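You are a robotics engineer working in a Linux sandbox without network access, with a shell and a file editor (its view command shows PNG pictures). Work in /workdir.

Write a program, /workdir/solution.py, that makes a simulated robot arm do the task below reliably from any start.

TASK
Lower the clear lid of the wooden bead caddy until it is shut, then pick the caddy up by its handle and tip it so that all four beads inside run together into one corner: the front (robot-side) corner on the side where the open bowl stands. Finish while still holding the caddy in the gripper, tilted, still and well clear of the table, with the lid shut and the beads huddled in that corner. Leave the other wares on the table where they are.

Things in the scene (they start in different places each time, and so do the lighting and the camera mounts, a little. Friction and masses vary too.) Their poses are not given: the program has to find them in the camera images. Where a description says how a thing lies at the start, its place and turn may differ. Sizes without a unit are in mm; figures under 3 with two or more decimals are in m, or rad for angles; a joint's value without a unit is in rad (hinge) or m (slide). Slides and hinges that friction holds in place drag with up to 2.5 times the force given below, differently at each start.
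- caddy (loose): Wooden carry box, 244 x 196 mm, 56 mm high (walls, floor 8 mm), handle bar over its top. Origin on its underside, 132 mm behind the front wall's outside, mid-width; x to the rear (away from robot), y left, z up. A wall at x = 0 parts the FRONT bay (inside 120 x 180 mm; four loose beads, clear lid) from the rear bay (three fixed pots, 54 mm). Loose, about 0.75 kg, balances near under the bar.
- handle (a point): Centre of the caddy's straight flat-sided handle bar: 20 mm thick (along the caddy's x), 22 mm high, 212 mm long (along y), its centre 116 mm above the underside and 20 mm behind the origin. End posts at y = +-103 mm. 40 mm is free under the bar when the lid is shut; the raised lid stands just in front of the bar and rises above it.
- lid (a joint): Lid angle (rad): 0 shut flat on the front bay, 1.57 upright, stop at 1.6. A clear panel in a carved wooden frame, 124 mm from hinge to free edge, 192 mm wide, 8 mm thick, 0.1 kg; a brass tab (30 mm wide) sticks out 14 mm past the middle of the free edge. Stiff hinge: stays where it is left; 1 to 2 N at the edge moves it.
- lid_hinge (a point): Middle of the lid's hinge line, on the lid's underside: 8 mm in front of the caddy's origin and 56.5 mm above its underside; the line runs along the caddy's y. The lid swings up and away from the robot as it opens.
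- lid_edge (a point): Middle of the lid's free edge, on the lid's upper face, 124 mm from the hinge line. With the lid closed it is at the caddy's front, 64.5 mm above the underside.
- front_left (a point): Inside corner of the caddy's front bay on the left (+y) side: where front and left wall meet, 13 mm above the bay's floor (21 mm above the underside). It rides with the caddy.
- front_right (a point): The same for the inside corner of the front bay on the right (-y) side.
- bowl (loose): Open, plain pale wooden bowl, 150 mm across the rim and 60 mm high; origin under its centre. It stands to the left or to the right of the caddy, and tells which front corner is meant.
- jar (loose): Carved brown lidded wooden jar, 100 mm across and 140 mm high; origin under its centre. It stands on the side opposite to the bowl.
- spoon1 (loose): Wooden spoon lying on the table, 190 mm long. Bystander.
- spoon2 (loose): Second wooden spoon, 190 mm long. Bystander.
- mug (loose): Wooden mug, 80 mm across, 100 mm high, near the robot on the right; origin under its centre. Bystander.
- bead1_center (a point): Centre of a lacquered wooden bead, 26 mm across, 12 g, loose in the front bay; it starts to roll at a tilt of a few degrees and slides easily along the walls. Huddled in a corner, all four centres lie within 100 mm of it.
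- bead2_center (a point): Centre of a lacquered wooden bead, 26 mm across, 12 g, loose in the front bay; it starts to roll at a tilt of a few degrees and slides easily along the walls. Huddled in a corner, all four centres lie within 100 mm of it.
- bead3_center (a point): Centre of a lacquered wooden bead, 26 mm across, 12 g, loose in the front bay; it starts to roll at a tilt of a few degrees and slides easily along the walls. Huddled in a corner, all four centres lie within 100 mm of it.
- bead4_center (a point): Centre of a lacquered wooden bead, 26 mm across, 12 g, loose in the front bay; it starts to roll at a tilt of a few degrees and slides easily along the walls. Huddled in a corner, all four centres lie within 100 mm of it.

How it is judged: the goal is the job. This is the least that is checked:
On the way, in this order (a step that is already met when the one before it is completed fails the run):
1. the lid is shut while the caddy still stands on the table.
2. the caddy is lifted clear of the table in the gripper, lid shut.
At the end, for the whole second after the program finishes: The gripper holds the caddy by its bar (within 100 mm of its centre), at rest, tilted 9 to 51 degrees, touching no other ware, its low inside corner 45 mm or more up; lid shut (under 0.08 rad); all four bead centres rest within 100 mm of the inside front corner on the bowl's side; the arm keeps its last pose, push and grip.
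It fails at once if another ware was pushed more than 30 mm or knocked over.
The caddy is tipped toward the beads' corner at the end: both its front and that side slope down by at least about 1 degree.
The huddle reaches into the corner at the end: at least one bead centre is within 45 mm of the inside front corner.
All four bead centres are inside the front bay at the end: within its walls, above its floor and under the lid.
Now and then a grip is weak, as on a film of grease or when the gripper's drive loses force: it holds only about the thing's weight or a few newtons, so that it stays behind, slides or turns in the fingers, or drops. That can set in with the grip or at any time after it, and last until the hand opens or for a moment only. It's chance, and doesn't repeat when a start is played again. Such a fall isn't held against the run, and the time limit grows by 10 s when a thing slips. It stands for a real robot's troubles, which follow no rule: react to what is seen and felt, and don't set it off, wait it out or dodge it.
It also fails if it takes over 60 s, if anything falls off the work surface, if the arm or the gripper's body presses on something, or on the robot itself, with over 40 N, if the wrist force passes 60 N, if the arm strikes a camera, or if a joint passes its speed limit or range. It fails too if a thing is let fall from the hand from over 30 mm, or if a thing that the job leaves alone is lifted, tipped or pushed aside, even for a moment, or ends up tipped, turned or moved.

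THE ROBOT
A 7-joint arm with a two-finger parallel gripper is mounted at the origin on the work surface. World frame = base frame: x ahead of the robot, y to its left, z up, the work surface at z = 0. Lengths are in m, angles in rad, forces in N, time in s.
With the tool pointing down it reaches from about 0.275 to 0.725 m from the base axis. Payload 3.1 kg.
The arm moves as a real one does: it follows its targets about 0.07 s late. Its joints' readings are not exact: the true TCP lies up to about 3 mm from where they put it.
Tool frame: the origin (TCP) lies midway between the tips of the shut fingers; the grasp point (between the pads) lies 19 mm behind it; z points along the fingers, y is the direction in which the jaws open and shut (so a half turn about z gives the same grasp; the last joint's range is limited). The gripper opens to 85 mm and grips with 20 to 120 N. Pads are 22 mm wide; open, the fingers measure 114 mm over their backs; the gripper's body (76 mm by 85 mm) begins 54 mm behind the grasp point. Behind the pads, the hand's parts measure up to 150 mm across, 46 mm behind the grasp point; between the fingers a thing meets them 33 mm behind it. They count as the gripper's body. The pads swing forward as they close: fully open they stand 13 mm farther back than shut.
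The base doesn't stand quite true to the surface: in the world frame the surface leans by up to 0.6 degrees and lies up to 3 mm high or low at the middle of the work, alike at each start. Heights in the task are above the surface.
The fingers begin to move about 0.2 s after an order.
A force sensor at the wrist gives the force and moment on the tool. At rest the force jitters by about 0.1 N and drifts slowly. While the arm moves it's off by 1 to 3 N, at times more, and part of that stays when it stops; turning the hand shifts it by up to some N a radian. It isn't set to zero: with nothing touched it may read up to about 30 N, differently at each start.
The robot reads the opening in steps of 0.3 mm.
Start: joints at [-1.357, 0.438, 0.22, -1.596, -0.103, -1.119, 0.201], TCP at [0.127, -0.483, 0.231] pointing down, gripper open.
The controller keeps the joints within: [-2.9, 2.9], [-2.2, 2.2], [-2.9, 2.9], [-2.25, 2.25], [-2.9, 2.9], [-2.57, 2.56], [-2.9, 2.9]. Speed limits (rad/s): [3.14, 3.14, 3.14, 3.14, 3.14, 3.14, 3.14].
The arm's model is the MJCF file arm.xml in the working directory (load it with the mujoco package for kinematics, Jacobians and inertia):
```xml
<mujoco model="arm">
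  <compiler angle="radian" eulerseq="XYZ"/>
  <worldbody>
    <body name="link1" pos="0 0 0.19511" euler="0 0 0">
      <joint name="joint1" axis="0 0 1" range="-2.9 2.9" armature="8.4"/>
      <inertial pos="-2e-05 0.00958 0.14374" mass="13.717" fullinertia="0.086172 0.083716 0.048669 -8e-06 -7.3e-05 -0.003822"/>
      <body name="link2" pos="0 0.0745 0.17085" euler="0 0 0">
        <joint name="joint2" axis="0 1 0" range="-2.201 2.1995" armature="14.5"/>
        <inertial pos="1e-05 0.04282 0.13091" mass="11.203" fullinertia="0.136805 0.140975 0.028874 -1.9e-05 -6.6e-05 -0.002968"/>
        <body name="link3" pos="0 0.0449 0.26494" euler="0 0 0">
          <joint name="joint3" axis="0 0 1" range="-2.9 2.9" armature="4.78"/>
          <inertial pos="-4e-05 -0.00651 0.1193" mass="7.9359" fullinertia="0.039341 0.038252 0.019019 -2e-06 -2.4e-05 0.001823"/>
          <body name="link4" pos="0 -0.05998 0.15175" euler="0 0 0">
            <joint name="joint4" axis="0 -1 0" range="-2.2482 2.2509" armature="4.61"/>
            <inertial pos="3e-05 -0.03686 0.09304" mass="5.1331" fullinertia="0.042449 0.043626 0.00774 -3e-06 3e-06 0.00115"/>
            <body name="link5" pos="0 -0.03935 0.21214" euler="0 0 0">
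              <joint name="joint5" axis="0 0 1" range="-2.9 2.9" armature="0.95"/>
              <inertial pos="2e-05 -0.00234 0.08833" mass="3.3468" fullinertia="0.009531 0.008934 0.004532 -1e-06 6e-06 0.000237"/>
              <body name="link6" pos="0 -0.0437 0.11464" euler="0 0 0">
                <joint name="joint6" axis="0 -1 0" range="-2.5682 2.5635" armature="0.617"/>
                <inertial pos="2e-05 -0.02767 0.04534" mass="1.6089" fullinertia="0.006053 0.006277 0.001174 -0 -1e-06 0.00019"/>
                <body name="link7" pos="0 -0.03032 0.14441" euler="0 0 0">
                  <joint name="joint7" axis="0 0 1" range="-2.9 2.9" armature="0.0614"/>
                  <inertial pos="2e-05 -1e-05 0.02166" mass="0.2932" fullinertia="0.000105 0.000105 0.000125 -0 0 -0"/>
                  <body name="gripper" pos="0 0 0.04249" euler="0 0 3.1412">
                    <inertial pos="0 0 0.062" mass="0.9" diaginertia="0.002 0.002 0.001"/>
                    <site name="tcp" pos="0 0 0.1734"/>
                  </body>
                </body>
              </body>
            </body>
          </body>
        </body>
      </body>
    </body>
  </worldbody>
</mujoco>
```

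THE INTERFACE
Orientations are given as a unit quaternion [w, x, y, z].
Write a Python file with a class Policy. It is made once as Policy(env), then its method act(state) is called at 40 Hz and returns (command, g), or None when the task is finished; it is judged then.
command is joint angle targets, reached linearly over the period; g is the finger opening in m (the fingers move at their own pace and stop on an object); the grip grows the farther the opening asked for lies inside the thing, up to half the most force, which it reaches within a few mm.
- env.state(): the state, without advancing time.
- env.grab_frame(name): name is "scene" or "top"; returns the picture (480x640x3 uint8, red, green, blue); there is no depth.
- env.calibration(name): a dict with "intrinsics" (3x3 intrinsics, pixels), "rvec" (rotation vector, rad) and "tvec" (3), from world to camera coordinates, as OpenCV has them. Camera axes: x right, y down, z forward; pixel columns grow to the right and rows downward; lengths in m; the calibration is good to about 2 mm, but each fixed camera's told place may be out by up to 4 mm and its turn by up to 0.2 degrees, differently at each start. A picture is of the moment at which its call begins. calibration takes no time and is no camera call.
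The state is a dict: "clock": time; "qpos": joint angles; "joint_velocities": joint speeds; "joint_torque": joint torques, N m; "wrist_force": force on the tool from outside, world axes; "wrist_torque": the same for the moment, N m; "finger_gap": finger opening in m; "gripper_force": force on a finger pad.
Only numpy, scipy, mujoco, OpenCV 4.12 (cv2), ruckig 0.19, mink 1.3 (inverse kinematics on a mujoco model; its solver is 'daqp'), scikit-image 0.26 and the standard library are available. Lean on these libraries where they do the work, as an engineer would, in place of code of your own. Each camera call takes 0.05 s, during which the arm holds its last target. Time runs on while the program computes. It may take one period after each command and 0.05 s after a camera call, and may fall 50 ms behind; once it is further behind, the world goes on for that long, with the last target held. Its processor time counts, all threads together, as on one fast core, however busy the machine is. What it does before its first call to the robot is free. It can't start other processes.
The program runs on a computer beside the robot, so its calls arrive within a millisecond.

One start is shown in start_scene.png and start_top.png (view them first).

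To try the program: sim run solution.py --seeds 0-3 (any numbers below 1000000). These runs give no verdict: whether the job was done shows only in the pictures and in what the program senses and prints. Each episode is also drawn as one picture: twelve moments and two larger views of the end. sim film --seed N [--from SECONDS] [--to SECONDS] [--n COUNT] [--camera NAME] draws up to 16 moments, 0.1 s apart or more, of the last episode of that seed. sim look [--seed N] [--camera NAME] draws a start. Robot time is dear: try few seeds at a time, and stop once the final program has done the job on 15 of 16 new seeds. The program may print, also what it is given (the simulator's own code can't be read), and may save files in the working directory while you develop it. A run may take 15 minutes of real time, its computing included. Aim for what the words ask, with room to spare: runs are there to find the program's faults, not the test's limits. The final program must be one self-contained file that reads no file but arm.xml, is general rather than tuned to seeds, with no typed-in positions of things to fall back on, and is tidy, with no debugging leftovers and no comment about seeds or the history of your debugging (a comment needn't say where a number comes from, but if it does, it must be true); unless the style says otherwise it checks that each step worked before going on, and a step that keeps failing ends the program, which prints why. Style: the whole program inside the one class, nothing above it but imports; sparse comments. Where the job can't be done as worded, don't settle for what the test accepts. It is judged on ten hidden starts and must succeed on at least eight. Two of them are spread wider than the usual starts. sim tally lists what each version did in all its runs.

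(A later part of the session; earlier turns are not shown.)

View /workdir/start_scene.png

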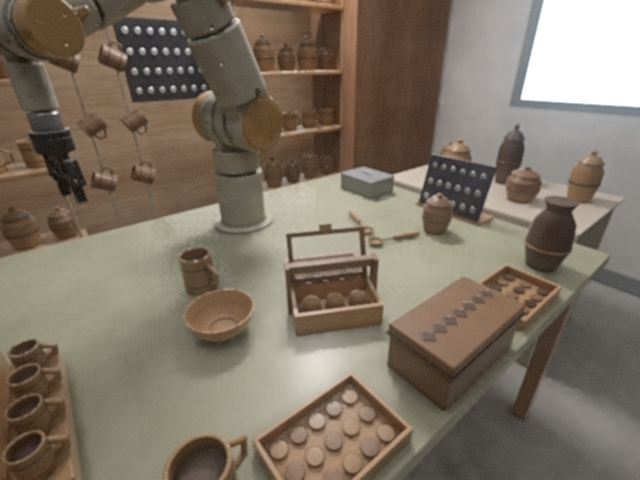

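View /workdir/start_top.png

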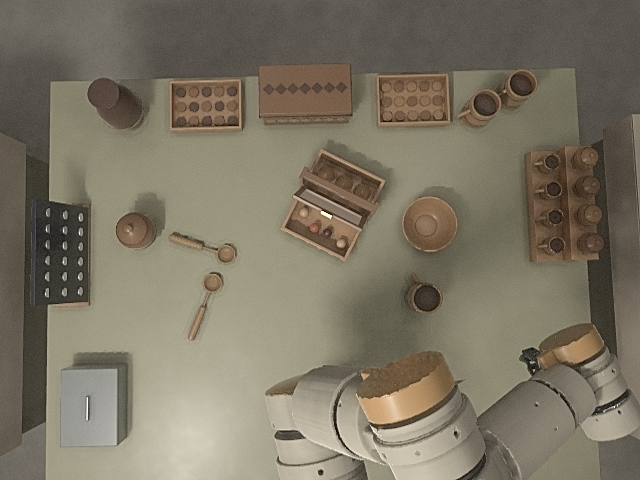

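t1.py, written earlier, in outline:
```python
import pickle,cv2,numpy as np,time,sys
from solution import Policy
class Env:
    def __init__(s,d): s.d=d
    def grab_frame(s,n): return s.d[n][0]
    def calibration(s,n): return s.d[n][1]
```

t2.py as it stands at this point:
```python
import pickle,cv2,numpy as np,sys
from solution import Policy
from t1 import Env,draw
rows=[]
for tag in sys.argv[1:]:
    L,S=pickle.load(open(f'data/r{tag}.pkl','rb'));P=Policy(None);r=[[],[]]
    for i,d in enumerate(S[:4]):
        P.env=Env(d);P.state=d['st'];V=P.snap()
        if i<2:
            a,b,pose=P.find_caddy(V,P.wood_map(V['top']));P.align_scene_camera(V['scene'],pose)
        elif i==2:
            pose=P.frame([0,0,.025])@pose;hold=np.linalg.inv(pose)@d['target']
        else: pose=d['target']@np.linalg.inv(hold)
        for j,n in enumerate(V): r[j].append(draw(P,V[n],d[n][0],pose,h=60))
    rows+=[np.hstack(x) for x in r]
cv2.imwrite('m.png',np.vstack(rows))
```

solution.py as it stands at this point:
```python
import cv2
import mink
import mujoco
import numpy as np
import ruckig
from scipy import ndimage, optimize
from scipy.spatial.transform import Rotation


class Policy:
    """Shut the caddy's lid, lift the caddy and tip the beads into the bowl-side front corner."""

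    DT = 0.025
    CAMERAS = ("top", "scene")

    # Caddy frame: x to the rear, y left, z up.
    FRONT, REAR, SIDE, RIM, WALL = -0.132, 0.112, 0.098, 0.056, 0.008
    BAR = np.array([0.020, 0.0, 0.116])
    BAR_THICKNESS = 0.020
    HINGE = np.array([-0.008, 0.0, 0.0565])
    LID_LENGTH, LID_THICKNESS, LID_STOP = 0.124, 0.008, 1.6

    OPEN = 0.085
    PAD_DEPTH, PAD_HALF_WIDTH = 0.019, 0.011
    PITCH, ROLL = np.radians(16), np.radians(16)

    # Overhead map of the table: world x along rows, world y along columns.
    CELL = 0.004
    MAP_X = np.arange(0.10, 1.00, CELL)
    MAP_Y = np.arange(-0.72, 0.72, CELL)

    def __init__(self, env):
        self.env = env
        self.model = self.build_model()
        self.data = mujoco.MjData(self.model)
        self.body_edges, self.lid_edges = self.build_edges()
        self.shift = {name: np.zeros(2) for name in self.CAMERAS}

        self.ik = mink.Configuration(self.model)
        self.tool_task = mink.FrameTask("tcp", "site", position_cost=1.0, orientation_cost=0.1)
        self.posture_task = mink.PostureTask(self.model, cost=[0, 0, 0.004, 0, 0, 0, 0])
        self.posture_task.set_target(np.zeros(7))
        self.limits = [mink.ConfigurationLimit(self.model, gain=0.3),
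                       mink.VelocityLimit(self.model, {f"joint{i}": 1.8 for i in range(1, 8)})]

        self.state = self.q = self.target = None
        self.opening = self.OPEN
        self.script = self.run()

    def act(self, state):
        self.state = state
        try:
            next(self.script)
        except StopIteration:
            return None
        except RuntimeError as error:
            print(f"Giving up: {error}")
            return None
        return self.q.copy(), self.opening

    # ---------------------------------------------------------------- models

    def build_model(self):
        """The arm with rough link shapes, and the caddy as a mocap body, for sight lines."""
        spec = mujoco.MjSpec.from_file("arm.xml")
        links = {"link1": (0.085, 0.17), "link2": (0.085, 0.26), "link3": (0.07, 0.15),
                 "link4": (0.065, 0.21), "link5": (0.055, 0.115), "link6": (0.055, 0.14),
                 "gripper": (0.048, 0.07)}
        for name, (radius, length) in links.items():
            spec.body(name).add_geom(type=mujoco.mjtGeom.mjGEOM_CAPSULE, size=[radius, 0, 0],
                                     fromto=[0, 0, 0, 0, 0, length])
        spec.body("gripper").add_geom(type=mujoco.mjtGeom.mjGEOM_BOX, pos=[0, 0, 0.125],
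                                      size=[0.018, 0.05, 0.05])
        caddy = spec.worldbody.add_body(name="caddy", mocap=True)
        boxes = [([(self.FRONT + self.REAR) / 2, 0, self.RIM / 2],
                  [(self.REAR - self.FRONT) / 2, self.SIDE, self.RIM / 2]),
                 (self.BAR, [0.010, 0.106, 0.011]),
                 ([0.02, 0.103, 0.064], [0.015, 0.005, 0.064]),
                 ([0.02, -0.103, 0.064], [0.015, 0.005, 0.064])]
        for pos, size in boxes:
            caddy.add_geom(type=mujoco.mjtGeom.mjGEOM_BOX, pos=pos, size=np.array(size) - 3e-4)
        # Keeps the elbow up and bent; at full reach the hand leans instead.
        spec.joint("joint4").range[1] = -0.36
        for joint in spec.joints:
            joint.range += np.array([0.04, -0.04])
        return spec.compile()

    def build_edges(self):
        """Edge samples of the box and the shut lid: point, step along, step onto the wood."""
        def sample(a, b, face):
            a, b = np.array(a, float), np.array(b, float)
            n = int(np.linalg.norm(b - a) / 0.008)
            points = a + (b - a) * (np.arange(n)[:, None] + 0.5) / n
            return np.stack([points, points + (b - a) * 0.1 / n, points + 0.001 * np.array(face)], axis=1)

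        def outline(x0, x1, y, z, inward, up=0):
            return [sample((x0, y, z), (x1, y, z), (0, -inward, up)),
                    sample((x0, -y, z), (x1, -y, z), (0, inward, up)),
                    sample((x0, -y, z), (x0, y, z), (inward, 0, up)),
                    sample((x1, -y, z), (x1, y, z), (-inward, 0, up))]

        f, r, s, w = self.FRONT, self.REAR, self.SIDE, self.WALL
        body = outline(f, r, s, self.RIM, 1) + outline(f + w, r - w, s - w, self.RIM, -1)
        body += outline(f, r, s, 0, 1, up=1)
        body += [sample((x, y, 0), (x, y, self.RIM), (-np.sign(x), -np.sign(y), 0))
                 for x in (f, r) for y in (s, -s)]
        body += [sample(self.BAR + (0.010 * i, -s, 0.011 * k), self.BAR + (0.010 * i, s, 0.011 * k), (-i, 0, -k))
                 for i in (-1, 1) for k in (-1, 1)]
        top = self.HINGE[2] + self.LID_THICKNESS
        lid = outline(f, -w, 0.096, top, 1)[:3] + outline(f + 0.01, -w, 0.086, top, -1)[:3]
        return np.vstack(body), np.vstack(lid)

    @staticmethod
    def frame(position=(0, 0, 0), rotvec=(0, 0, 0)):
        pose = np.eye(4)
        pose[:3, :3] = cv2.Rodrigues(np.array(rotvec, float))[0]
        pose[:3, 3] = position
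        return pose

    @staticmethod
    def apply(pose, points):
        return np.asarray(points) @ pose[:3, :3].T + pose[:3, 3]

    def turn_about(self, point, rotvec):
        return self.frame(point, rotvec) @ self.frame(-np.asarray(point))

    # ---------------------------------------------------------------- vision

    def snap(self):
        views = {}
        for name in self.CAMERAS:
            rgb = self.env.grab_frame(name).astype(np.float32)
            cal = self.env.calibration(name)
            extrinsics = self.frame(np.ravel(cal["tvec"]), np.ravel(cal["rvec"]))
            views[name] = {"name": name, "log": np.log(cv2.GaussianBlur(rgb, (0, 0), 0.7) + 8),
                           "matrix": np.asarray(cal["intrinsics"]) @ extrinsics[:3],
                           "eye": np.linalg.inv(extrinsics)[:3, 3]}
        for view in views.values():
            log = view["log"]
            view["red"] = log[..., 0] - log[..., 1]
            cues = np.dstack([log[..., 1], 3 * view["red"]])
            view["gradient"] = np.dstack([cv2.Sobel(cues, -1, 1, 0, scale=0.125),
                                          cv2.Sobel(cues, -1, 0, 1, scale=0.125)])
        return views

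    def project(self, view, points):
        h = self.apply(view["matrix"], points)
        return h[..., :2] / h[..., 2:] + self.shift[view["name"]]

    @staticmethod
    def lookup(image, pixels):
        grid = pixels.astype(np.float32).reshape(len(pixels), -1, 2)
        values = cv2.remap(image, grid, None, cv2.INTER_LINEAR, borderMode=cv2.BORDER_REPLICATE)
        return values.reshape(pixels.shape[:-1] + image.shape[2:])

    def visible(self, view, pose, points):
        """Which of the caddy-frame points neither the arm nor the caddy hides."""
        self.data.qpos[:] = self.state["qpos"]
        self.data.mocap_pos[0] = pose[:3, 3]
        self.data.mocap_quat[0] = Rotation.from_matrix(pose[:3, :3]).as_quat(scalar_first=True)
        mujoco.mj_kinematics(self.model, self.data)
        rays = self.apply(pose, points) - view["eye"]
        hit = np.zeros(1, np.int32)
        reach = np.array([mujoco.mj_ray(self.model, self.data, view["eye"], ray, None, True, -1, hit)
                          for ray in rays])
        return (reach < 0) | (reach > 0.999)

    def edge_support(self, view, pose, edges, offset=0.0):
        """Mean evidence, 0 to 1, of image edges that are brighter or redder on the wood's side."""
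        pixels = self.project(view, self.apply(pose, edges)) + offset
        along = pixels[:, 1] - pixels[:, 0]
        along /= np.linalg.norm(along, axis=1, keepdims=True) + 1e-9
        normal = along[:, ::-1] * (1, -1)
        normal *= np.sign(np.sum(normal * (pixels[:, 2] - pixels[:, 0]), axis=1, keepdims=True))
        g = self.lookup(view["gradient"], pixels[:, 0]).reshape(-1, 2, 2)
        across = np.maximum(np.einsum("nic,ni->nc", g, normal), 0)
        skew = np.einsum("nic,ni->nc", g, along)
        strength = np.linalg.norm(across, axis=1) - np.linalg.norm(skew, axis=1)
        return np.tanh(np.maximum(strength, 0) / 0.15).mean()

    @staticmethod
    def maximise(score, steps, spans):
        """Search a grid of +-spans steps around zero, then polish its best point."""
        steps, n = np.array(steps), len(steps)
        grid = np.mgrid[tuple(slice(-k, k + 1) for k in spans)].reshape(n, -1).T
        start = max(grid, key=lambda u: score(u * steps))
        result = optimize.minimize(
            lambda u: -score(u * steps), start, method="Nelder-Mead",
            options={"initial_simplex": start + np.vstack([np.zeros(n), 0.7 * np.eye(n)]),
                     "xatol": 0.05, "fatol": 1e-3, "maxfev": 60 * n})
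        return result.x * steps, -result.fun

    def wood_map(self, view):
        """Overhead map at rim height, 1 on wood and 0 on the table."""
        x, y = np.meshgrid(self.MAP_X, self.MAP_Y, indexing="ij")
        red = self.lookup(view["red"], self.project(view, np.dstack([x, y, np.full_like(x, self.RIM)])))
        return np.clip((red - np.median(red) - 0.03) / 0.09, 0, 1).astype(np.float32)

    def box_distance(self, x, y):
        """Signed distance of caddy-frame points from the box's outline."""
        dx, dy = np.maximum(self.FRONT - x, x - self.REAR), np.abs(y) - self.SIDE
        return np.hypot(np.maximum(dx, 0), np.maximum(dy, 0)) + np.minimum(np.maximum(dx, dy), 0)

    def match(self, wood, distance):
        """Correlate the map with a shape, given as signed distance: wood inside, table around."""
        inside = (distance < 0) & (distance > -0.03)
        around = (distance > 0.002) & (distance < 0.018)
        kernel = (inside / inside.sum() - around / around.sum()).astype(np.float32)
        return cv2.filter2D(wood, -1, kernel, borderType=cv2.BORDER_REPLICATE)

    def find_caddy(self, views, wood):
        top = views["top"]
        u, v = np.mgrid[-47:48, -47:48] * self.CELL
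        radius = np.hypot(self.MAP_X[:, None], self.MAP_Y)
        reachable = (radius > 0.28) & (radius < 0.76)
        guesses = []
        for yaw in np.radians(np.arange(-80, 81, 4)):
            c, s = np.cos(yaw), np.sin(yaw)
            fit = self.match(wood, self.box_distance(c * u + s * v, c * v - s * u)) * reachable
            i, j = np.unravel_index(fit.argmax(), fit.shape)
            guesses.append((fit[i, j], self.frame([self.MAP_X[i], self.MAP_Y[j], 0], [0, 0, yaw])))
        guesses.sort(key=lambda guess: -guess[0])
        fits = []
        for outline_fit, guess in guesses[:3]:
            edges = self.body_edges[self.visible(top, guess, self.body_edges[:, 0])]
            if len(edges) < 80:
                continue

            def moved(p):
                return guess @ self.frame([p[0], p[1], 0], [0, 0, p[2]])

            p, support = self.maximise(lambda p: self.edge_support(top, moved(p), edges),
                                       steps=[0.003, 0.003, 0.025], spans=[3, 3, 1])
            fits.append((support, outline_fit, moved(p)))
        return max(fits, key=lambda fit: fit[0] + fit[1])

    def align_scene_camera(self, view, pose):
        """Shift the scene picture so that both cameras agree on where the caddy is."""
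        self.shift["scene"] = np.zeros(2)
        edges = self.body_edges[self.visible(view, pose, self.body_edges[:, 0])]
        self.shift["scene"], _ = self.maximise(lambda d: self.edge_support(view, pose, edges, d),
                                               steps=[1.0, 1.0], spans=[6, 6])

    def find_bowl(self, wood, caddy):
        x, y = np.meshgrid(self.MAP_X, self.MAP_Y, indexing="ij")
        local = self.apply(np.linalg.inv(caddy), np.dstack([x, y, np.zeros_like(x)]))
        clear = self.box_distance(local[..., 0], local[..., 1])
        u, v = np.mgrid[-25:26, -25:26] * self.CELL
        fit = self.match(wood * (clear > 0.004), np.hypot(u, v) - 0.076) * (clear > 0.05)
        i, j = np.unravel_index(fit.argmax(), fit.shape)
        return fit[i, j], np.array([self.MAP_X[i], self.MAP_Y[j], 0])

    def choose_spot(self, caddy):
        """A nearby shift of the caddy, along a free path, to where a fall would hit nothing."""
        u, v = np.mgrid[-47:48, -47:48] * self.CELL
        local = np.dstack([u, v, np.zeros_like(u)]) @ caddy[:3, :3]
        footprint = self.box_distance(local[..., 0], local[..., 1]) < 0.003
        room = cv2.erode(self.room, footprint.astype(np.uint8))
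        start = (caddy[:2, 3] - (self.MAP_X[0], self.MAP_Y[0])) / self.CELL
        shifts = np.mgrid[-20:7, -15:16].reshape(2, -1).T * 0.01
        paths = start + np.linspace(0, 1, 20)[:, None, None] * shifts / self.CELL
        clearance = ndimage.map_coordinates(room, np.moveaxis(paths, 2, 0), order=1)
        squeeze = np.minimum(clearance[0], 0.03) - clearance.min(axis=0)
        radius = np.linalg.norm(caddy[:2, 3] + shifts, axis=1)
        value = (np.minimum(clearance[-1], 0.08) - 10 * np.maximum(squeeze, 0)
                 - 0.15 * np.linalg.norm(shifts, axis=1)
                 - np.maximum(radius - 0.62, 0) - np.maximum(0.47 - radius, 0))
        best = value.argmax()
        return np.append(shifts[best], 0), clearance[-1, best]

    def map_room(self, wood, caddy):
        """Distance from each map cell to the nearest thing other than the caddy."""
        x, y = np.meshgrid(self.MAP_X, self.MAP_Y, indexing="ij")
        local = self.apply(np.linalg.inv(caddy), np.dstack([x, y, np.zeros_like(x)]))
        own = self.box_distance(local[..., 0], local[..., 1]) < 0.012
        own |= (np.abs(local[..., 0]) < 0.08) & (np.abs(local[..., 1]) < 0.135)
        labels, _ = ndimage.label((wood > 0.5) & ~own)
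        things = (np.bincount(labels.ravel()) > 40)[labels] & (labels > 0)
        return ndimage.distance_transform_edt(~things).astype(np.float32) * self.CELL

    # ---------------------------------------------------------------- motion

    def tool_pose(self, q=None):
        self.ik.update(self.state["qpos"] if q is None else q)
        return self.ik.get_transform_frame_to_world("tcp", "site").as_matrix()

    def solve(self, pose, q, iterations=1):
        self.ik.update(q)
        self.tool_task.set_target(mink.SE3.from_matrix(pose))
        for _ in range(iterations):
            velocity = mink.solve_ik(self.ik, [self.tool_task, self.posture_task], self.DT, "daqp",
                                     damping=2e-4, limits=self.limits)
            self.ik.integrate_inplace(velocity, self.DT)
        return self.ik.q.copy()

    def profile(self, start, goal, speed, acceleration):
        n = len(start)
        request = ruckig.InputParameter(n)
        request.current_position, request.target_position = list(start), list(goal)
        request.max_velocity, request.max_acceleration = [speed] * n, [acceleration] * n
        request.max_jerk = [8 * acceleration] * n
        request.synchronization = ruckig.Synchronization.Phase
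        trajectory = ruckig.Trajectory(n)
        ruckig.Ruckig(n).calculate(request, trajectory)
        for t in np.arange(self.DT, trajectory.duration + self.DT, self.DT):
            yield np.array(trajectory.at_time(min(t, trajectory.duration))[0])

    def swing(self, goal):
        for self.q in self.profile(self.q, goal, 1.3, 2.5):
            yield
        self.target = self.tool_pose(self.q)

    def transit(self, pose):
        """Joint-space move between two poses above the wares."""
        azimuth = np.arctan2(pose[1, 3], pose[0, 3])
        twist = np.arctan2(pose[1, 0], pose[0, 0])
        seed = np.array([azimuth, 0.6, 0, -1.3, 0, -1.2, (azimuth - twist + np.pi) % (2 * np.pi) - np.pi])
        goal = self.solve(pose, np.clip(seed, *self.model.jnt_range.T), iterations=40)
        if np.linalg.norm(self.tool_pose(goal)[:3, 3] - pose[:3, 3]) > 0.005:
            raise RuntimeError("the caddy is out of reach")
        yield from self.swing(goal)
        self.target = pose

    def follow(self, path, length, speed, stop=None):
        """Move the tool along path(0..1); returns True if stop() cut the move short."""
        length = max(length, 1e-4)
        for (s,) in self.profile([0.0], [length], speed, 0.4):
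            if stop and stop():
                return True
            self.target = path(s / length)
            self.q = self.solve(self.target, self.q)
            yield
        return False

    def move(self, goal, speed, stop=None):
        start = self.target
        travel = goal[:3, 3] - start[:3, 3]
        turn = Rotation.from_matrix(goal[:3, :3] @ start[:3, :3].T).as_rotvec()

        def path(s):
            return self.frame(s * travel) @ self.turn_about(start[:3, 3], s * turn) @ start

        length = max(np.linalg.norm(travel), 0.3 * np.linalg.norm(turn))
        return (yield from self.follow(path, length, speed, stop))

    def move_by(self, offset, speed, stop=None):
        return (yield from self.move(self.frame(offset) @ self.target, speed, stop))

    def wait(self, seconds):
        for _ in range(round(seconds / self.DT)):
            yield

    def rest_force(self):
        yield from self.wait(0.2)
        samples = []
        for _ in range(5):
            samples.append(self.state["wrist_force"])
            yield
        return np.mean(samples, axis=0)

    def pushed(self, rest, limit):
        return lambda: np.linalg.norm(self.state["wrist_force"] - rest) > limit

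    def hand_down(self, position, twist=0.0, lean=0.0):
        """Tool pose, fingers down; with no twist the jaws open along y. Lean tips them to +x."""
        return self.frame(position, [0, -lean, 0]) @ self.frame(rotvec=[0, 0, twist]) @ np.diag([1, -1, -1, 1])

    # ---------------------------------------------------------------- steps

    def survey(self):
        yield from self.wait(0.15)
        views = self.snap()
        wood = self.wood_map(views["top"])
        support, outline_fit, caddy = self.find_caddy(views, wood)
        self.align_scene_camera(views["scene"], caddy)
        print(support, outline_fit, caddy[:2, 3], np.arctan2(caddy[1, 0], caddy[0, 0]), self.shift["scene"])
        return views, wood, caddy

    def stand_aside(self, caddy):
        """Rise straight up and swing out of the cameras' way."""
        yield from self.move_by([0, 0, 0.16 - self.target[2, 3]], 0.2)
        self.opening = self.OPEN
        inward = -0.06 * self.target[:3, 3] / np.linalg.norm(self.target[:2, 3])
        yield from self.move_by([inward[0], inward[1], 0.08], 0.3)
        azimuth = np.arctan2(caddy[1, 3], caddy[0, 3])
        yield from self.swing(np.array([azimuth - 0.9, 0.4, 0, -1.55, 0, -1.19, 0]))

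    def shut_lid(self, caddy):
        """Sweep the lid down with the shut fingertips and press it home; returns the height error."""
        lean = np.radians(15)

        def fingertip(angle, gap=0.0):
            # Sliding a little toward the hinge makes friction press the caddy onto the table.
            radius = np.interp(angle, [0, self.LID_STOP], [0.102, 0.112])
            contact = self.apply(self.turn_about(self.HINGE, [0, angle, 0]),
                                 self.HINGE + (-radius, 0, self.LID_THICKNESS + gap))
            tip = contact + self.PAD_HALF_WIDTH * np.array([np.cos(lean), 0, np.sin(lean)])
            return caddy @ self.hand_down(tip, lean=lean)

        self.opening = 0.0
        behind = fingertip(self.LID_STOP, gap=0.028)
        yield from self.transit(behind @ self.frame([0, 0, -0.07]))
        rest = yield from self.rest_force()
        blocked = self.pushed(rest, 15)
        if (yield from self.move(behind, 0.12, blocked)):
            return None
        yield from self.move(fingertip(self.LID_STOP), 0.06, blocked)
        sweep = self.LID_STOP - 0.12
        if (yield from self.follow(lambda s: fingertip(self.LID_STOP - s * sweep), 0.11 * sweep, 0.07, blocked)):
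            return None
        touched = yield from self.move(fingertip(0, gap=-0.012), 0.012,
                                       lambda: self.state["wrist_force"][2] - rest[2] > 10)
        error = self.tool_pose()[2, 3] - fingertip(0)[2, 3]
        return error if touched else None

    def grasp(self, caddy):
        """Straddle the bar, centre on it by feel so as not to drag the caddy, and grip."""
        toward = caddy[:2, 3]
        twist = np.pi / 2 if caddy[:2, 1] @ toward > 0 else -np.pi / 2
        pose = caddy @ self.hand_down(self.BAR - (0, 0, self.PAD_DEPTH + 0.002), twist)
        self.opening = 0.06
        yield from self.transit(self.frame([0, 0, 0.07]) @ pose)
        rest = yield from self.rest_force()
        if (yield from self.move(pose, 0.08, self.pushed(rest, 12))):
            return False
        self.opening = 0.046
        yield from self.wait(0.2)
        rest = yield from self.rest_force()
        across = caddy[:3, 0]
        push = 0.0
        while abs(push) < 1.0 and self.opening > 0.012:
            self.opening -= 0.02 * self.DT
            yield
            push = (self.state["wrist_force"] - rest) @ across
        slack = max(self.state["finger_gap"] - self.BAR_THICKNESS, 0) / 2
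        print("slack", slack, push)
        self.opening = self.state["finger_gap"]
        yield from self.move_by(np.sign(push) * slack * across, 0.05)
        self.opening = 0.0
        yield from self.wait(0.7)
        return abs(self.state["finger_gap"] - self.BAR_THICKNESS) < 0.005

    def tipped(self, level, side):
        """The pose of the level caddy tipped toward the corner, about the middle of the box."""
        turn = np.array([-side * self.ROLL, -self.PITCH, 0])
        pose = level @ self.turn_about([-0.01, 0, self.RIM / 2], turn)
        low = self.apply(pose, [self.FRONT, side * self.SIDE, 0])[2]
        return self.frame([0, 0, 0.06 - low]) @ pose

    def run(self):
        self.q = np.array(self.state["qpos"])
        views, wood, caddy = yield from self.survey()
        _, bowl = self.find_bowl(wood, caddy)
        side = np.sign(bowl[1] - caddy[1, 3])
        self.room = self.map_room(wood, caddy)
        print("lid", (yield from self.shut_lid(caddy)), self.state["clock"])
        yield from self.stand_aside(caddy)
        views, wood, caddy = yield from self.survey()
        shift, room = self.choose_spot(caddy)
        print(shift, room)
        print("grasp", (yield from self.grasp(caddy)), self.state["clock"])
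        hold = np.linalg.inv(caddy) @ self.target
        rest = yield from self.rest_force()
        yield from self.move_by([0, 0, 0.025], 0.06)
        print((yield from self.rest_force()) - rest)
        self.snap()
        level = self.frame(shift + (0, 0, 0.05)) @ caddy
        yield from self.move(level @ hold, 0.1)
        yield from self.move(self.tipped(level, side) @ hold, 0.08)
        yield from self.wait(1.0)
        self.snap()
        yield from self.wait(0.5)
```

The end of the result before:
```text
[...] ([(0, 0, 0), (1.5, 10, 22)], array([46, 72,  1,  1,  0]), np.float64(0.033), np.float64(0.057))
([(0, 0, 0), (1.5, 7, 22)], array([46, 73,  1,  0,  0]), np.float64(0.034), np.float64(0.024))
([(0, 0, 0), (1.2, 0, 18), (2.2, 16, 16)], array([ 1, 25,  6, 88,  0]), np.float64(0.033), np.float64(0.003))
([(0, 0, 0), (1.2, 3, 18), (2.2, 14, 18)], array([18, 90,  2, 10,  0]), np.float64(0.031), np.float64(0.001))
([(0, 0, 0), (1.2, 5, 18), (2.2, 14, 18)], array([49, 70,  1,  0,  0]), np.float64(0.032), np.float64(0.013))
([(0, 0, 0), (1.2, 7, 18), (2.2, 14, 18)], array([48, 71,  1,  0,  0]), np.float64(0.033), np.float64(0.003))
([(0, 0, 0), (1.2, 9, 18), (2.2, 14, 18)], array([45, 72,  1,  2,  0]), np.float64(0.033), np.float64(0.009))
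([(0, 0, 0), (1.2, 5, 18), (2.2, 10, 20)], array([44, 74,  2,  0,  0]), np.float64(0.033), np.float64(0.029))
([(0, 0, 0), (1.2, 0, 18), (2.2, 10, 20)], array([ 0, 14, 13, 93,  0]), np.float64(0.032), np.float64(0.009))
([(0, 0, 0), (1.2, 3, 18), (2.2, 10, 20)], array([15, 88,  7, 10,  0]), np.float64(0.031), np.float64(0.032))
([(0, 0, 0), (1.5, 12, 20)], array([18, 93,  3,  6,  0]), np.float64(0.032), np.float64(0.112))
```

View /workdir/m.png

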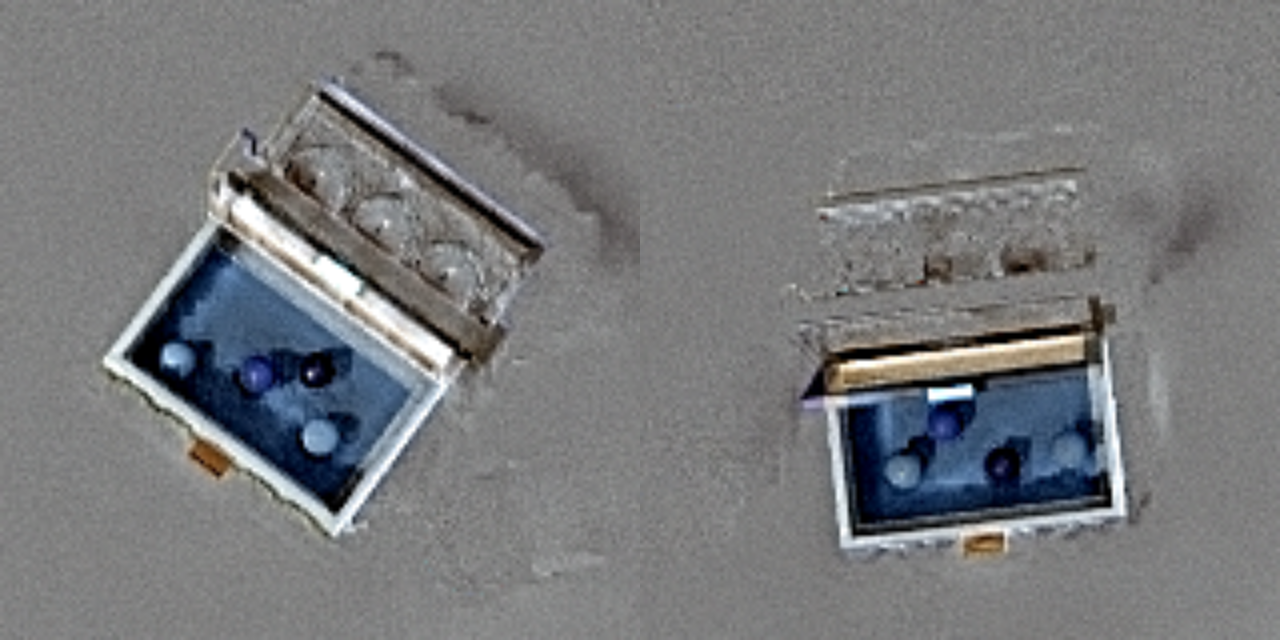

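```bash
cd /workdir; python - <<'E'
import pickle,numpy as np
from solution import Policy
P=Policy(None);np.set_printoptions(precision=2,suppress=True,linewidth=200)
for tag,xy,yaw in(('25820',(.5936,-.088),-.643),('10209',(.614,.178),.098)):
    L,S=pickle.load(open(f'data/r{tag}.pkl','rb'));C=P.frame([*xy,0],[0,0,yaw]);R=C[:3,:3]
    L=[s for s,_ in L if 3.6<s['clock']<9.1][::3]
    for s in L:
        p=(np.linalg.inv(C)@P.tool_pose(s['qpos']))[:3,3]*1e3
        print(round(s['clock'],2),p.round(0),(s['wrist_force']-L[1]['wrist_force'])@R,(s['wrist_torque']-L[1]['wrist_torque'])@R,round(s['gripper_force'],2))
E
```

```bash
cd /workdir; python - <<'E'
s=open('solution.py').read()
s=s.replace('''        spec.body("gripper").add_geom(type=mujoco.mjtGeom.mjGEOM_BOX''','''        housings = {"link4": (0.075, -0.09, 0.12), "link6": (0.062, -0.075, 0.115)}
        for name, (radius, y0, y1) in housings.items():
            spec.body(name).add_geom(type=mujoco.mjtGeom.mjGEOM_CYLINDER, size=[radius, 0, 0],
                                     fromto=[0, y0, 0, 0, y1, 0])
        spec.body("gripper").add_geom(type=mujoco.mjtGeom.mjGEOM_BOX''')
open('solution.py','w').write(s)
E
cat > vis.py <<'E'
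import pickle,numpy as np,cv2,mujoco
from solution import Policy
from t1 import Env
P=Policy(None);o=[]
for tag in('25820','10209'):
    d=pickle.load(open(f'data/r{tag}.pkl','rb'))[1][3];P.env=Env(d);P.state=d['st'];V=P.snap();v=V['top']
    X,Y=np.mgrid[0:.9:.01,-.5:.6:.01];pts=np.c_[X.ravel(),Y.ravel(),0*X.ravel()]
    far=P.frame([5,0,0]);vis=P.visible(v,far,pts-[5,0,0]);im=d['top'][0][...,::-1].copy()
    for p in P.project(v,pts[~vis]): cv2.circle(im,tuple(p.astype(int)),0,(0,0,255))
    o.append(im)
cv2.imwrite('m.png',np.hstack(o))
P.PITCH,P.ROLL=np.radians([13,19])
bay=np.array([[x,y,.0645] for x in np.linspace(-.115,-.035,4) for y in np.linspace(-.075,.075,7)])
for pre in(0,):
  for side in(1,-1):
    for y in(-.12,0,.12):
      for yaw in(-.6,0,.6):
        T=P.tipped(P.frame([.57,y,0],[0,0,yaw]),side);tw=-np.pi/2 if yaw>0 else np.pi/2
        H=T@P.turn_about(P.BAR,[side*np.radians(pre),0,0])@P.hand_down(P.BAR-(0,0,.021),tw);r=[]
        for q3 in np.arange(-1.2,1.21,.3):
            P.posture_task.set_target(np.array([0,0,q3,0,0,0,0]))
            q=P.solve(H,np.array([0,.6,0,-1.3,0,-1.2,-yaw-tw]),150);P.state={'qpos':q}
            r.append(int(100*P.visible(v,T,bay).mean()))
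        print(pre,side,y,yaw,r)
E
python vis.py
```

View /workdir/m.png

```text
3.62 [ 42.  -0. 170.] [-0.18 -0.14 -0.49] [-0.01  0.03 -0.01] 0.0
3.7 [ 42.   0. 170.] [0. 0. 0.] [0. 0. 0.] 0.0
3.77 [ 42.  -0. 169.] [ 0.13 -0.   -0.07] [0.01 0.   0.01] 0.0
3.85 [ 40.  -1. 168.] [0.68 0.4  0.2 ] [ 0.03 -0.04  0.01] 0.0
3.92 [ 36.  -3. 166.] [ 0.14 -0.64 -0.99] [-0.05 -0.01 -0.02] 0.0
4.0 [ 32.  -2. 167.] [-0.66  0.15 -0.29] [0.02 0.03 0.  ] 0.0
4.08 [ 27.  -2. 169.] [ 0.26 -0.11  0.18] [-0.01  0.    0.  ] 0.0
4.15 [ 23.  -1. 170.] [ 0.16 -0.03 -0.07] [0.   0.01 0.01] 0.0
4.22 [ 18.  -0. 171.] [ 0.27 -0.14  0.07] [0.   0.02 0.01] 0.0
4.3 [ 15.   0. 171.] [-0.29  0.02 -0.08] [-0.    0.05  0.  ] 0.0
4.38 [ 13.   0. 171.] [-0.69  0.35 -0.4 ] [0.02 0.06 0.01] 0.0
4.45 [ 14.  -1. 171.] [ 0.28 -0.28 -0.42] [-0.04 -0.   -0.01] 0.0
4.53 [ 14.  -0. 172.] [ 0.18  0.33 -0.03] [ 0.01 -0.01  0.01] 0.0
4.6 [ 12.  -1. 171.] [ 0.41  0.65 -0.21] [ 0.04 -0.    0.01] 0.0
4.67 [  9.  -2. 171.] [ 0.89 -1.15 -0.18] [-0.07 -0.04 -0.02] 0.0
4.75 [  3.   0. 171.] [ 1.59 -1.36  0.28] [-0.24 -0.27 -0.05] 0.76
4.83 [ -3.   1. 170.] [ 1.56  0.14 -1.29] [ 0.01 -0.24  0.  ] 0.63
4.9 [ -8.   1. 170.] [ 1.68  0.08 -0.04] [ 0.01 -0.26  0.01] 0.7
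4.97 [-13.   1. 170.] [ 1.41 -0.11  1.81] [ 0.02 -0.3   0.  ] 0.86
5.05 [-18.   1. 168.] [1.33 0.08 1.96] [ 0.04 -0.29  0.01] 0.82
5.12 [-23.   1. 167.] [ 0.69 -0.26  1.43] [ 0.03 -0.27  0.01] 0.79
5.2 [-28.   0. 165.] [ 1.5  -0.15  1.98] [ 0.05 -0.35  0.01] 0.93
5.28 [-33.   0. 163.] [ 1.42 -0.07  1.99] [ 0.04 -0.33  0.02] 0.92
5.35 [-38.   0. 161.] [0.99 0.36 2.73] [ 0.04 -0.3   0.01] 0.91
5.42 [-43.   0. 159.] [0.81 0.03 2.21] [ 0.03 -0.28  0.01] 0.91
5.5 [-47.   0. 156.] [ 0.71 -0.29  2.27] [ 0.02 -0.26 -0.  ] 0.9
5.58 [-52.   0. 153.] [0.55 0.   2.5 ] [ 0.01 -0.23  0.01] 0.89
5.65 [-56.   0. 150.] [ 0.28 -0.16  2.66] [-0.   -0.21  0.  ] 0.89
5.72 [-60.   0. 147.] [ 1.01 -0.08  2.65] [-0.   -0.19 -0.  ] 0.88
5.8 [-64.   0. 144.] [ 0.38 -0.24  2.3 ] [-0.07 -0.16 -0.01] 0.86
5.88 [-67.   0. 141.] [ 0.64 -0.84  2.35] [-0.16 -0.15 -0.03] 0.85
5.95 [-71.   0. 139.] [ 1.1  -1.29  1.59] [-0.31 -0.19 -0.07] 0.8
6.03 [-74.   1. 136.] [ 0.18 -0.77  2.88] [-0.21 -0.14 -0.04] 0.85
6.1 [-77.   1. 131.] [-0.21  0.14  2.4 ] [-0.06 -0.06 -0.  ] 0.86
6.17 [-80.   1. 126.] [-0.36 -0.06  2.8 ] [ 0.02 -0.04  0.  ] 0.86
6.25 [-83.   1. 121.] [-0.58  0.01  2.31] [ 0.06 -0.02  0.02] 0.85
6.33 [-86.   1. 117.] [-0.6  -0.02  2.67] [0.06 0.   0.02] 0.85
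6.4 [-88.   0. 112.] [-0.59  0.13  1.97] [0.04 0.03 0.01] 0.86
6.47 [-91.   0. 107.] [-1.08  0.15  2.45] [0.04 0.06 0.01] 0.87
6.55 [-92.   0. 103.] [-1.05 -0.45  2.1 ] [0.02 0.09 0.01] 0.87
6.62 [-94.   0.  98.] [-1.26 -0.09  2.34] [ 0.01  0.12 -0.  ] 0.87
6.7 [-96.   0.  93.] [-0.71  0.39  2.37] [ 0.    0.14 -0.  ] 0.87
6.78 [-97.   0.  88.] [-1.29 -0.28  1.93] [-0.01  0.17 -0.  ] 0.87
6.85 [-98.   0.  84.] [-0.99  0.37  2.  ] [0.03 0.2  0.01] 0.85
6.92 [-99.  -0.  80.] [-1.76  0.57  1.59] [0.12 0.21 0.03] 0.81
7.0 [-99.  -0.  79.] [-1.18  0.85  1.11] [0.16 0.15 0.03] 0.69
7.08 [-98.  -1.  79.] [ 0.11 -0.12  0.21] [-0.   -0.    0.01] 0.0
7.15 [-99.  -1.  79.] [ 1.04 -1.25  1.6 ] [-0.26 -0.26 -0.06] 0.71
7.22 [-99.   0.  78.] [ 0.46 -0.92  1.19] [-0.26 -0.18 -0.06] 0.72
7.3 [-99.   0.  78.] [-0.38 -1.25  1.49] [-0.28  0.04 -0.06] 0.76
7.38 [-99.   1.  77.] [-0.88 -0.68  1.5 ] [-0.18  0.16 -0.04] 0.78
7.45 [-99.   1.  77.] [-1.02 -0.62  1.71] [-0.14  0.16 -0.03] 0.79
7.53 [-98.   1.  76.] [-1.1  -0.15  1.93] [-0.08  0.19 -0.01] 0.82
7.6 [-98.   1.  75.] [-1.38  0.41  1.64] [0.05 0.23 0.01] 0.82
7.67 [-98.   1.  74.] [-1.44  0.72  1.6 ] [0.14 0.2  0.03] 0.82
7.75 [-99.   1.  73.] [-1.33  1.03  1.6 ] [0.19 0.18 0.05] 0.81
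7.83 [-99.   1.  72.] [-1.1   1.28  1.52] [0.23 0.16 0.06] 0.81
7.9 [-99.   1.  71.] [-1.06  1.42  1.64] [0.24 0.14 0.06] 0.8
7.97 [-99.   0.  70.] [-1.06  1.11  1.61] [0.26 0.14 0.06] 0.8
8.05 [-99.   0.  69.] [-1.05  1.52  1.47] [0.27 0.15 0.06] 0.8
8.12 [-99.   0.  68.] [-1.17  1.28  1.69] [0.26 0.16 0.06] 0.8
8.2 [-99.   0.  67.] [-1.22  1.19  1.71] [0.24 0.17 0.05] 0.8
8.28 [-99.   0.  66.] [-1.25  1.17  1.69] [0.23 0.21 0.06] 0.81
8.35 [-99.   0.  65.] [-1.3   0.65  1.92] [0.21 0.2  0.05] 0.81
8.43 [-99.   0.  64.] [-1.38  0.82  1.72] [0.21 0.23 0.05] 0.81
8.5 [-99.   0.  64.] [-4.    0.34 10.97] [0.06 0.33 0.01] 5.45
8.57 [-98.   0.  64.] [-5.47 -0.04 18.02] [-0.01  0.3  -0.  ] 9.15
8.65 [-98.   0.  63.] [-5.3  -0.3  20.05] [-0.02  0.17  0.  ] 10.1
8.72 [-98.   0.  63.] [-3.4  -1.98 21.  ] [-0.46 -0.26 -0.11] 10.7
8.8 [-100.   -0.   65.] [ 0.1   0.45 -1.2 ] [0.03 0.03 0.01] 0.0
8.88 [-101.   -1.   70.] [-0.04  0.06 -1.38] [0.02 0.01 0.01] 0.0
8.95 [-100.   -1.   80.] [-0.42 -1.05 -0.71] [-0.01  0.02 -0.  ] 0.0
9.03 [-100.   -2.   91.] [ 0.35 -0.06  0.1 ] [ 0.02 -0.01 -0.01] 0.0
3.62 [ 37.   1. 188.] [0.47 0.07 0.18] [-0.    0.01 -0.01] 0.0
3.69 [ 39.   0. 180.] [0. 0. 0.] [0. 0. 0.] 0.0
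3.77 [ 40.  -0. 174.] [ 0.31  0.58 -0.14] [-0.    0.02  0.  ] 0.0
3.84 [ 41.  -1. 171.] [0.2  0.34 0.15] [-0.01  0.01 -0.  ] 0.0
3.92 [ 42.  -0. 170.] [0.1  0.37 0.39] [-0.01  0.01 -0.  ] 0.0
3.99 [ 42.  -0. 170.] [0.04 0.3  1.19] [-0.01 -0.01 -0.01] 0.0
4.07 [ 42.  -0. 170.] [0.42 0.47 0.85] [ 0.  0. -0.] 0.0
4.14 [ 41.  -1. 169.] [0.76 0.56 1.61] [ 0.01 -0.04  0.  ] 0.0
4.22 [ 37.  -2. 166.] [ 0.42  0.32 -0.36] [0.03 0.02 0.  ] 0.0
4.29 [ 33.  -5. 167.] [ 0.41 -0.31  0.66] [-0.06  0.   -0.01] 0.0
4.37 [ 28.  -4. 169.] [ 0.35 -0.07  1.32] [-0.01  0.03 -0.  ] 0.0
4.44 [ 24.  -2. 170.] [0.22 0.02 1.18] [ 0.01  0.   -0.  ] 0.0
4.52 [ 20.  -1. 171.] [0.44 0.34 0.92] [ 0.01  0.02 -0.  ] 0.0
4.59 [ 16.  -0. 171.] [-0.24  0.09  0.89] [ 0.    0.05 -0.01] 0.0
4.67 [ 14.   0. 171.] [-0.23  0.24  0.7 ] [ 0.01  0.05 -0.  ] 0.0
4.74 [ 14.  -0. 171.] [0.35 0.05 0.84] [-0.01  0.01 -0.01] 0.0
4.82 [ 14.  -0. 171.] [0.44 0.34 0.84] [-0.01 -0.   -0.01] 0.0
4.89 [ 13.  -0. 171.] [0.68 0.45 0.74] [ 0.02 -0.02  0.  ] 0.0
4.97 [ 10.  -1. 171.] [ 0.54 -0.9   0.79] [-0.05 -0.02 -0.02] 0.0
5.04 [  4.   1. 170.] [0.11 0.6  0.85] [0.02 0.   0.  ] 0.0
5.12 [ -1.   1. 170.] [0.14 0.58 0.91] [0.02 0.02 0.01] 0.0
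5.19 [ -6.   0. 171.] [ 0.18 -0.    1.38] [-0.02  0.01 -0.01] 0.0
5.27 [-11.  -0. 170.] [0.32 0.36 0.54] [-0.01  0.01 -0.01] 0.0
5.34 [-16.  -0. 169.] [ 0.   -0.07  0.89] [-0.01  0.01 -0.01] 0.0
5.42 [-22.   0. 167.] [0.17 0.06 0.41] [ 0.    0.01 -0.01] 0.0
5.49 [-27.   0. 166.] [0.31 0.23 0.76] [-0.01  0.01 -0.  ] 0.0
5.57 [-31.   0. 164.] [1.83 0.17 2.42] [-0.03 -0.23 -0.01] 0.63
5.64 [-36.   0. 162.] [ 1.13 -0.04  2.31] [-0.06 -0.2  -0.01] 0.64
5.72 [-41.   0. 160.] [ 0.47 -0.23  2.  ] [-0.1  -0.17 -0.02] 0.63
5.79 [-46.   0. 157.] [ 0.68 -0.34  2.09] [-0.12 -0.16 -0.03] 0.62
5.87 [-51.   1. 154.] [ 0.81 -0.53  2.23] [-0.15 -0.15 -0.04] 0.6
5.94 [-55.   1. 151.] [0.26 0.19 2.35] [-0.02 -0.12 -0.  ] 0.6
6.02 [-59.   1. 148.] [0.42 0.61 2.4 ] [ 0.02 -0.11 -0.01] 0.59
6.09 [-63.   1. 145.] [0.47 0.66 2.46] [ 0.04 -0.1   0.01] 0.58
6.17 [-67.   0. 141.] [0.26 0.28 2.37] [ 0.05 -0.09  0.  ] 0.57
6.24 [-70.   0. 138.] [0.1  0.75 2.56] [ 0.04 -0.05  0.01] 0.56
6.32 [-73.   0. 135.] [-0.2   0.38  2.07] [ 0.01 -0.04  0.  ] 0.55
6.39 [-76.   0. 132.] [-0.24  0.26  2.44] [-0.05 -0.03 -0.02] 0.54
6.47 [-79.   0. 129.] [ 0.18 -0.46  1.84] [-0.15 -0.03 -0.03] 0.52
6.54 [-81.   1. 125.] [0.2  0.2  2.76] [-0.06 -0.04 -0.02] 0.56
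6.62 [-84.   1. 120.] [-0.23  0.32  2.06] [-0.02  0.01 -0.01] 0.55
6.69 [-87.   1. 115.] [-0.66 -0.05  2.76] [ 0.    0.02 -0.  ] 0.56
6.77 [-90.   0. 110.] [-0.4   0.11  2.45] [0.03 0.04 0.  ] 0.55
6.84 [-92.   0. 105.] [-0.42  0.69  1.55] [0.03 0.05 0.  ] 0.55
6.92 [-93.   0. 100.] [-0.82  0.54  1.98] [ 0.01  0.07 -0.  ] 0.54
6.99 [-95.   0.  95.] [-0.39  0.19  2.17] [ 0.    0.08 -0.01] 0.54
7.07 [-96.   0.  90.] [-0.46 -0.16  2.13] [-0.01  0.1  -0.01] 0.54
7.14 [-98.   0.  85.] [-0.7   0.53  2.1 ] [ 0.    0.11 -0.  ] 0.53
7.22 [-99.   0.  81.] [-0.76  0.72  1.45] [0.06 0.14 0.01] 0.51
7.29 [-99.  -0.  79.] [-0.34  0.61  1.33] [0.14 0.05 0.03] 0.45
7.37 [-99.  -1.  79.] [-0.07  0.04  1.28] [-0.01 -0.   -0.  ] 0.0
7.44 [-99.  -1.  79.] [-0.15 -0.13  1.1 ] [-0.02 -0.04 -0.02] 0.17
7.52 [-99.  -0.  79.] [-0.   -0.85  2.08] [-0.2  -0.06 -0.04] 0.45
7.59 [-99.   1.  78.] [ 0.01 -0.44  1.47] [-0.16 -0.04 -0.04] 0.44
7.67 [-99.   2.  78.] [-0.62 -0.13  1.92] [-0.02  0.11 -0.01] 0.48
7.74 [-98.   2.  77.] [-0.45  0.41  2.48] [0.06 0.09 0.01] 0.48
7.82 [-98.   1.  76.] [-0.35  0.93  2.24] [0.14 0.04 0.03] 0.47
7.89 [-98.   1.  75.] [0.01 0.93 1.72] [0.16 0.01 0.04] 0.47
7.97 [-98.   1.  74.] [0.3  0.87 1.9 ] [ 0.17 -0.01  0.03] 0.46
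8.04 [-99.   0.  73.] [-0.13  0.87  1.81] [0.18 0.   0.03] 0.46
8.12 [-99.   0.  72.] [-0.17  1.05  2.04] [0.17 0.03 0.03] 0.47
8.19 [-99.   0.  71.] [-0.21  1.24  1.82] [0.16 0.05 0.03] 0.47
8.27 [-99.   0.  70.] [-0.55  0.98  1.75] [0.15 0.07 0.03] 0.47
8.34 [-99.   0.  69.] [-0.38  0.59  1.81] [0.13 0.09 0.02] 0.48
8.42 [-99.   0.  68.] [-0.59  0.73  2.03] [0.1  0.12 0.02] 0.48
8.49 [-99.  -0.  67.] [-0.57  0.68  1.77] [0.08 0.13 0.01] 0.48
8.57 [-99.  -0.  66.] [-0.88  0.49  1.8 ] [0.06 0.14 0.01] 0.48
8.64 [-99.  -0.  65.] [-0.96  0.44  1.93] [0.04 0.15 0.  ] 0.49
8.72 [-99.  -0.  65.] [-0.99  0.28  1.82] [ 0.01  0.17 -0.  ] 0.48
8.79 [-99.  -0.  64.] [-0.78  0.36  1.85] [-0.01  0.17 -0.  ] 0.48
8.87 [-99.  -0.  63.] [-2.82  0.36  7.25] [0.02 0.28 0.  ] 3.2
8.94 [-99.  -0.  63.] [-3.8   0.3  13.09] [ 0.01  0.19 -0.  ] 6.12
9.02 [-98.   0.  62.] [-3.94  0.45 15.62] [0.05 0.14 0.  ] 7.42
9.09 [-98.   0.  62.] [-4.62  0.12 18.51] [-0.02  0.13 -0.02] 8.9
```

```text
0 1 -0.12 -0.6 [89, 89, 89, 89, 85, 82, 75, 60, 35]
0 1 -0.12 0 [82, 78, 75, 75, 78, 78, 75, 75, 71]
0 1 -0.12 0.6 [46, 46, 53, 60, 60, 57, 53, 53, 53]
0 1 0 -0.6 [85, 85, 85, 85, 85, 85, 78, 64, 28]
0 1 0 0 [85, 85, 85, 85, 82, 82, 82, 82, 78]
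0 1 0 0.6 [78, 78, 75, 71, 71, 67, 71, 71, 71]
0 1 0.12 -0.6 [85, 85, 85, 85, 85, 85, 85, 60, 28]
0 1 0.12 0 [89, 89, 89, 89, 89, 89, 89, 89, 82]
0 1 0.12 0.6 [85, 85, 85, 85, 85, 85, 82, 82, 82]
0 -1 -0.12 -0.6 [3, 10, 25, 32, 35, 39, 42, 39, 50]
0 -1 -0.12 0 [3, 0, 0, 7, 28, 46, 57, 67, 71]
0 -1 -0.12 0.6 [25, 14, 7, 0, 0, 3, 28, 46, 64]
0 -1 0 -0.6 [10, 17, 17, 17, 17, 21, 28, 39, 50]
0 -1 0 0 [3, 0, 0, 3, 17, 32, 39, 42, 42]
0 -1 0 0.6 [39, 25, 10, 0, 0, 3, 21, 39, 53]
0 -1 0.12 -0.6 [0, 0, 0, 7, 17, 32, 42, 46, 46]
0 -1 0.12 0 [3, 0, 0, 3, 7, 14, 17, 17, 17]
0 -1 0.12 0.6 [39, 25, 10, 0, 0, 0, 7, 25, 39]
```

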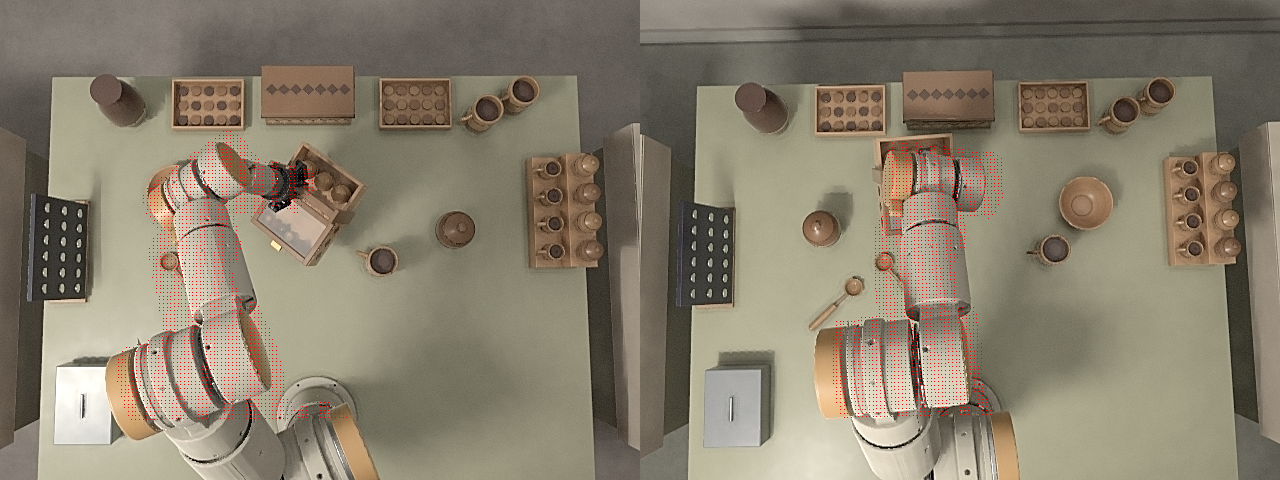

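```bash
cd /workdir; sed -i 's/"link4": (0.075, -0.09, 0.12), "link6": (0.062, -0.075, 0.115)/"link4": (0.07, -0.085, 0.13), "link6": (0.055, -0.065, 0.125)/; s/"link4": (0.065, 0.21), "link5": (0.055, 0.115), "link6": (0.055, 0.14)/"link4": (0.056, 0.21), "link5": (0.053, 0.06), "link7": (0.045, 0.04)/' solution.py
python - <<'E'
s=open('/workdir/vis.py').read()
s=s[:s.index('for pre in')]+'''
bay=np.array([[x,y,.021] for x in np.linspace(-.10,-.04,4) for y in np.linspace(-.075,.075,9)])
for side in(1,-1):
    for y in(-.12,0,.12):
      for yaw in(-.6,0,.6):
        T=P.tipped(P.frame([.57,y,0],[0,0,yaw]),side);tw=-np.pi/2 if yaw>0 else np.pi/2;r=[]
        loc=P.apply(np.linalg.inv(T),v['eye']);b=bay+(loc-bay)*(.045/(loc[2]-.021))
        for pre,q3 in((0,0),(15,0),(20,0),(25,0),(20,-.6),(15,-.6),(-15,0),(-15,.6),(-20,.6)):
            H=T@P.turn_about(P.BAR,[-np.radians(pre),0,0])@P.hand_down(P.BAR-(0,0,.021),tw)
            P.posture_task.set_target(np.array([0,0,q3,0,0,0,0]))
            q=P.solve(H,np.array([0,.6,0,-1.3,0,-1.2,-yaw-tw]),100);P.state={'qpos':q}
            w=P.visible(v,T,b);r.append('%3d/%3d'%(100*w.mean(),100*w[bay[:,1]*side>.01].mean()))
        print('%2d %5.2f %4.1f'%(side,y,yaw),*r,sep='  ')
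'''
open('/workdir/vis.py','w').write(s)
E
python vis.py
```

```text
 1 -0.12 -0.6   91/ 81   94/ 87   94/ 87   94/ 87   94/ 87   94/ 87   69/ 31   52/  6   30/  0
 1 -0.12  0.0   86/ 68   88/ 75   88/ 75   88/ 75   88/ 75   88/ 75   36/ 12   30/  0    8/  0
 1 -0.12  0.6   61/ 18   77/ 56   77/ 56   77/ 56   77/ 56   77/ 56    0/  0    0/  0    0/  0
 1  0.00 -0.6   88/ 75   88/ 75   88/ 75   88/ 75   88/ 75   88/ 75   83/ 62   75/ 43   50/  0
 1  0.00  0.0   88/ 75   88/ 75   88/ 75   88/ 75   88/ 75   88/ 75   58/ 18   55/ 12   33/  0
 1  0.00  0.6   80/ 62   86/ 75   86/ 75   86/ 75   86/ 75   86/ 75   27/  0   27/  0    2/  0
 1  0.12 -0.6   88/ 75   88/ 75   88/ 75   88/ 75   88/ 75   88/ 75   86/ 68   86/ 68   75/ 43
 1  0.12  0.0   91/ 81   91/ 81   91/ 81   91/ 81   91/ 81   91/ 81   80/ 56   83/ 62   61/ 18
 1  0.12  0.6   88/ 75   88/ 75   88/ 75   88/ 75   88/ 75   88/ 75   66/ 25   66/ 25   41/ 12
-1 -0.12 -0.6   44/  6    0/  0    2/  6   22/ 50   16/ 37    2/  6   94/ 87   94/ 87   94/ 87
-1 -0.12  0.0   50/  0    0/  0    0/  0    8/ 18    8/ 18    0/  0   91/ 81   91/ 81   91/ 81
-1 -0.12  0.6    2/  0    0/  0    0/  0    0/  0    5/ 12    0/  0   19/ 12   61/ 62   52/ 68
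-1  0.00 -0.6   11/  0    0/  0   11/ 25   38/ 81   13/ 31    0/  0   88/ 75   80/ 56   86/ 75
-1  0.00  0.0   41/  0    2/  6    8/ 18   16/ 31    5/ 12    5/ 12   88/ 75   88/ 75   88/ 75
-1  0.00  0.6    2/  0    0/  0    2/  6    2/  0   11/ 18   11/ 25   27/  0   86/ 68   88/ 75
-1  0.12 -0.6   38/  0    2/  6   27/ 62   44/ 81   25/ 56    8/ 18   52/  0   52/  0   72/ 43
-1  0.12  0.0   19/  0    5/ 12   19/ 43   38/ 75   30/ 56    5/ 12   75/ 43   88/ 75   88/ 75
-1  0.12  0.6    0/  0   11/ 25   13/ 18   36/ 56   30/ 18   22/ 43   44/  0   86/ 68   91/ 81
```

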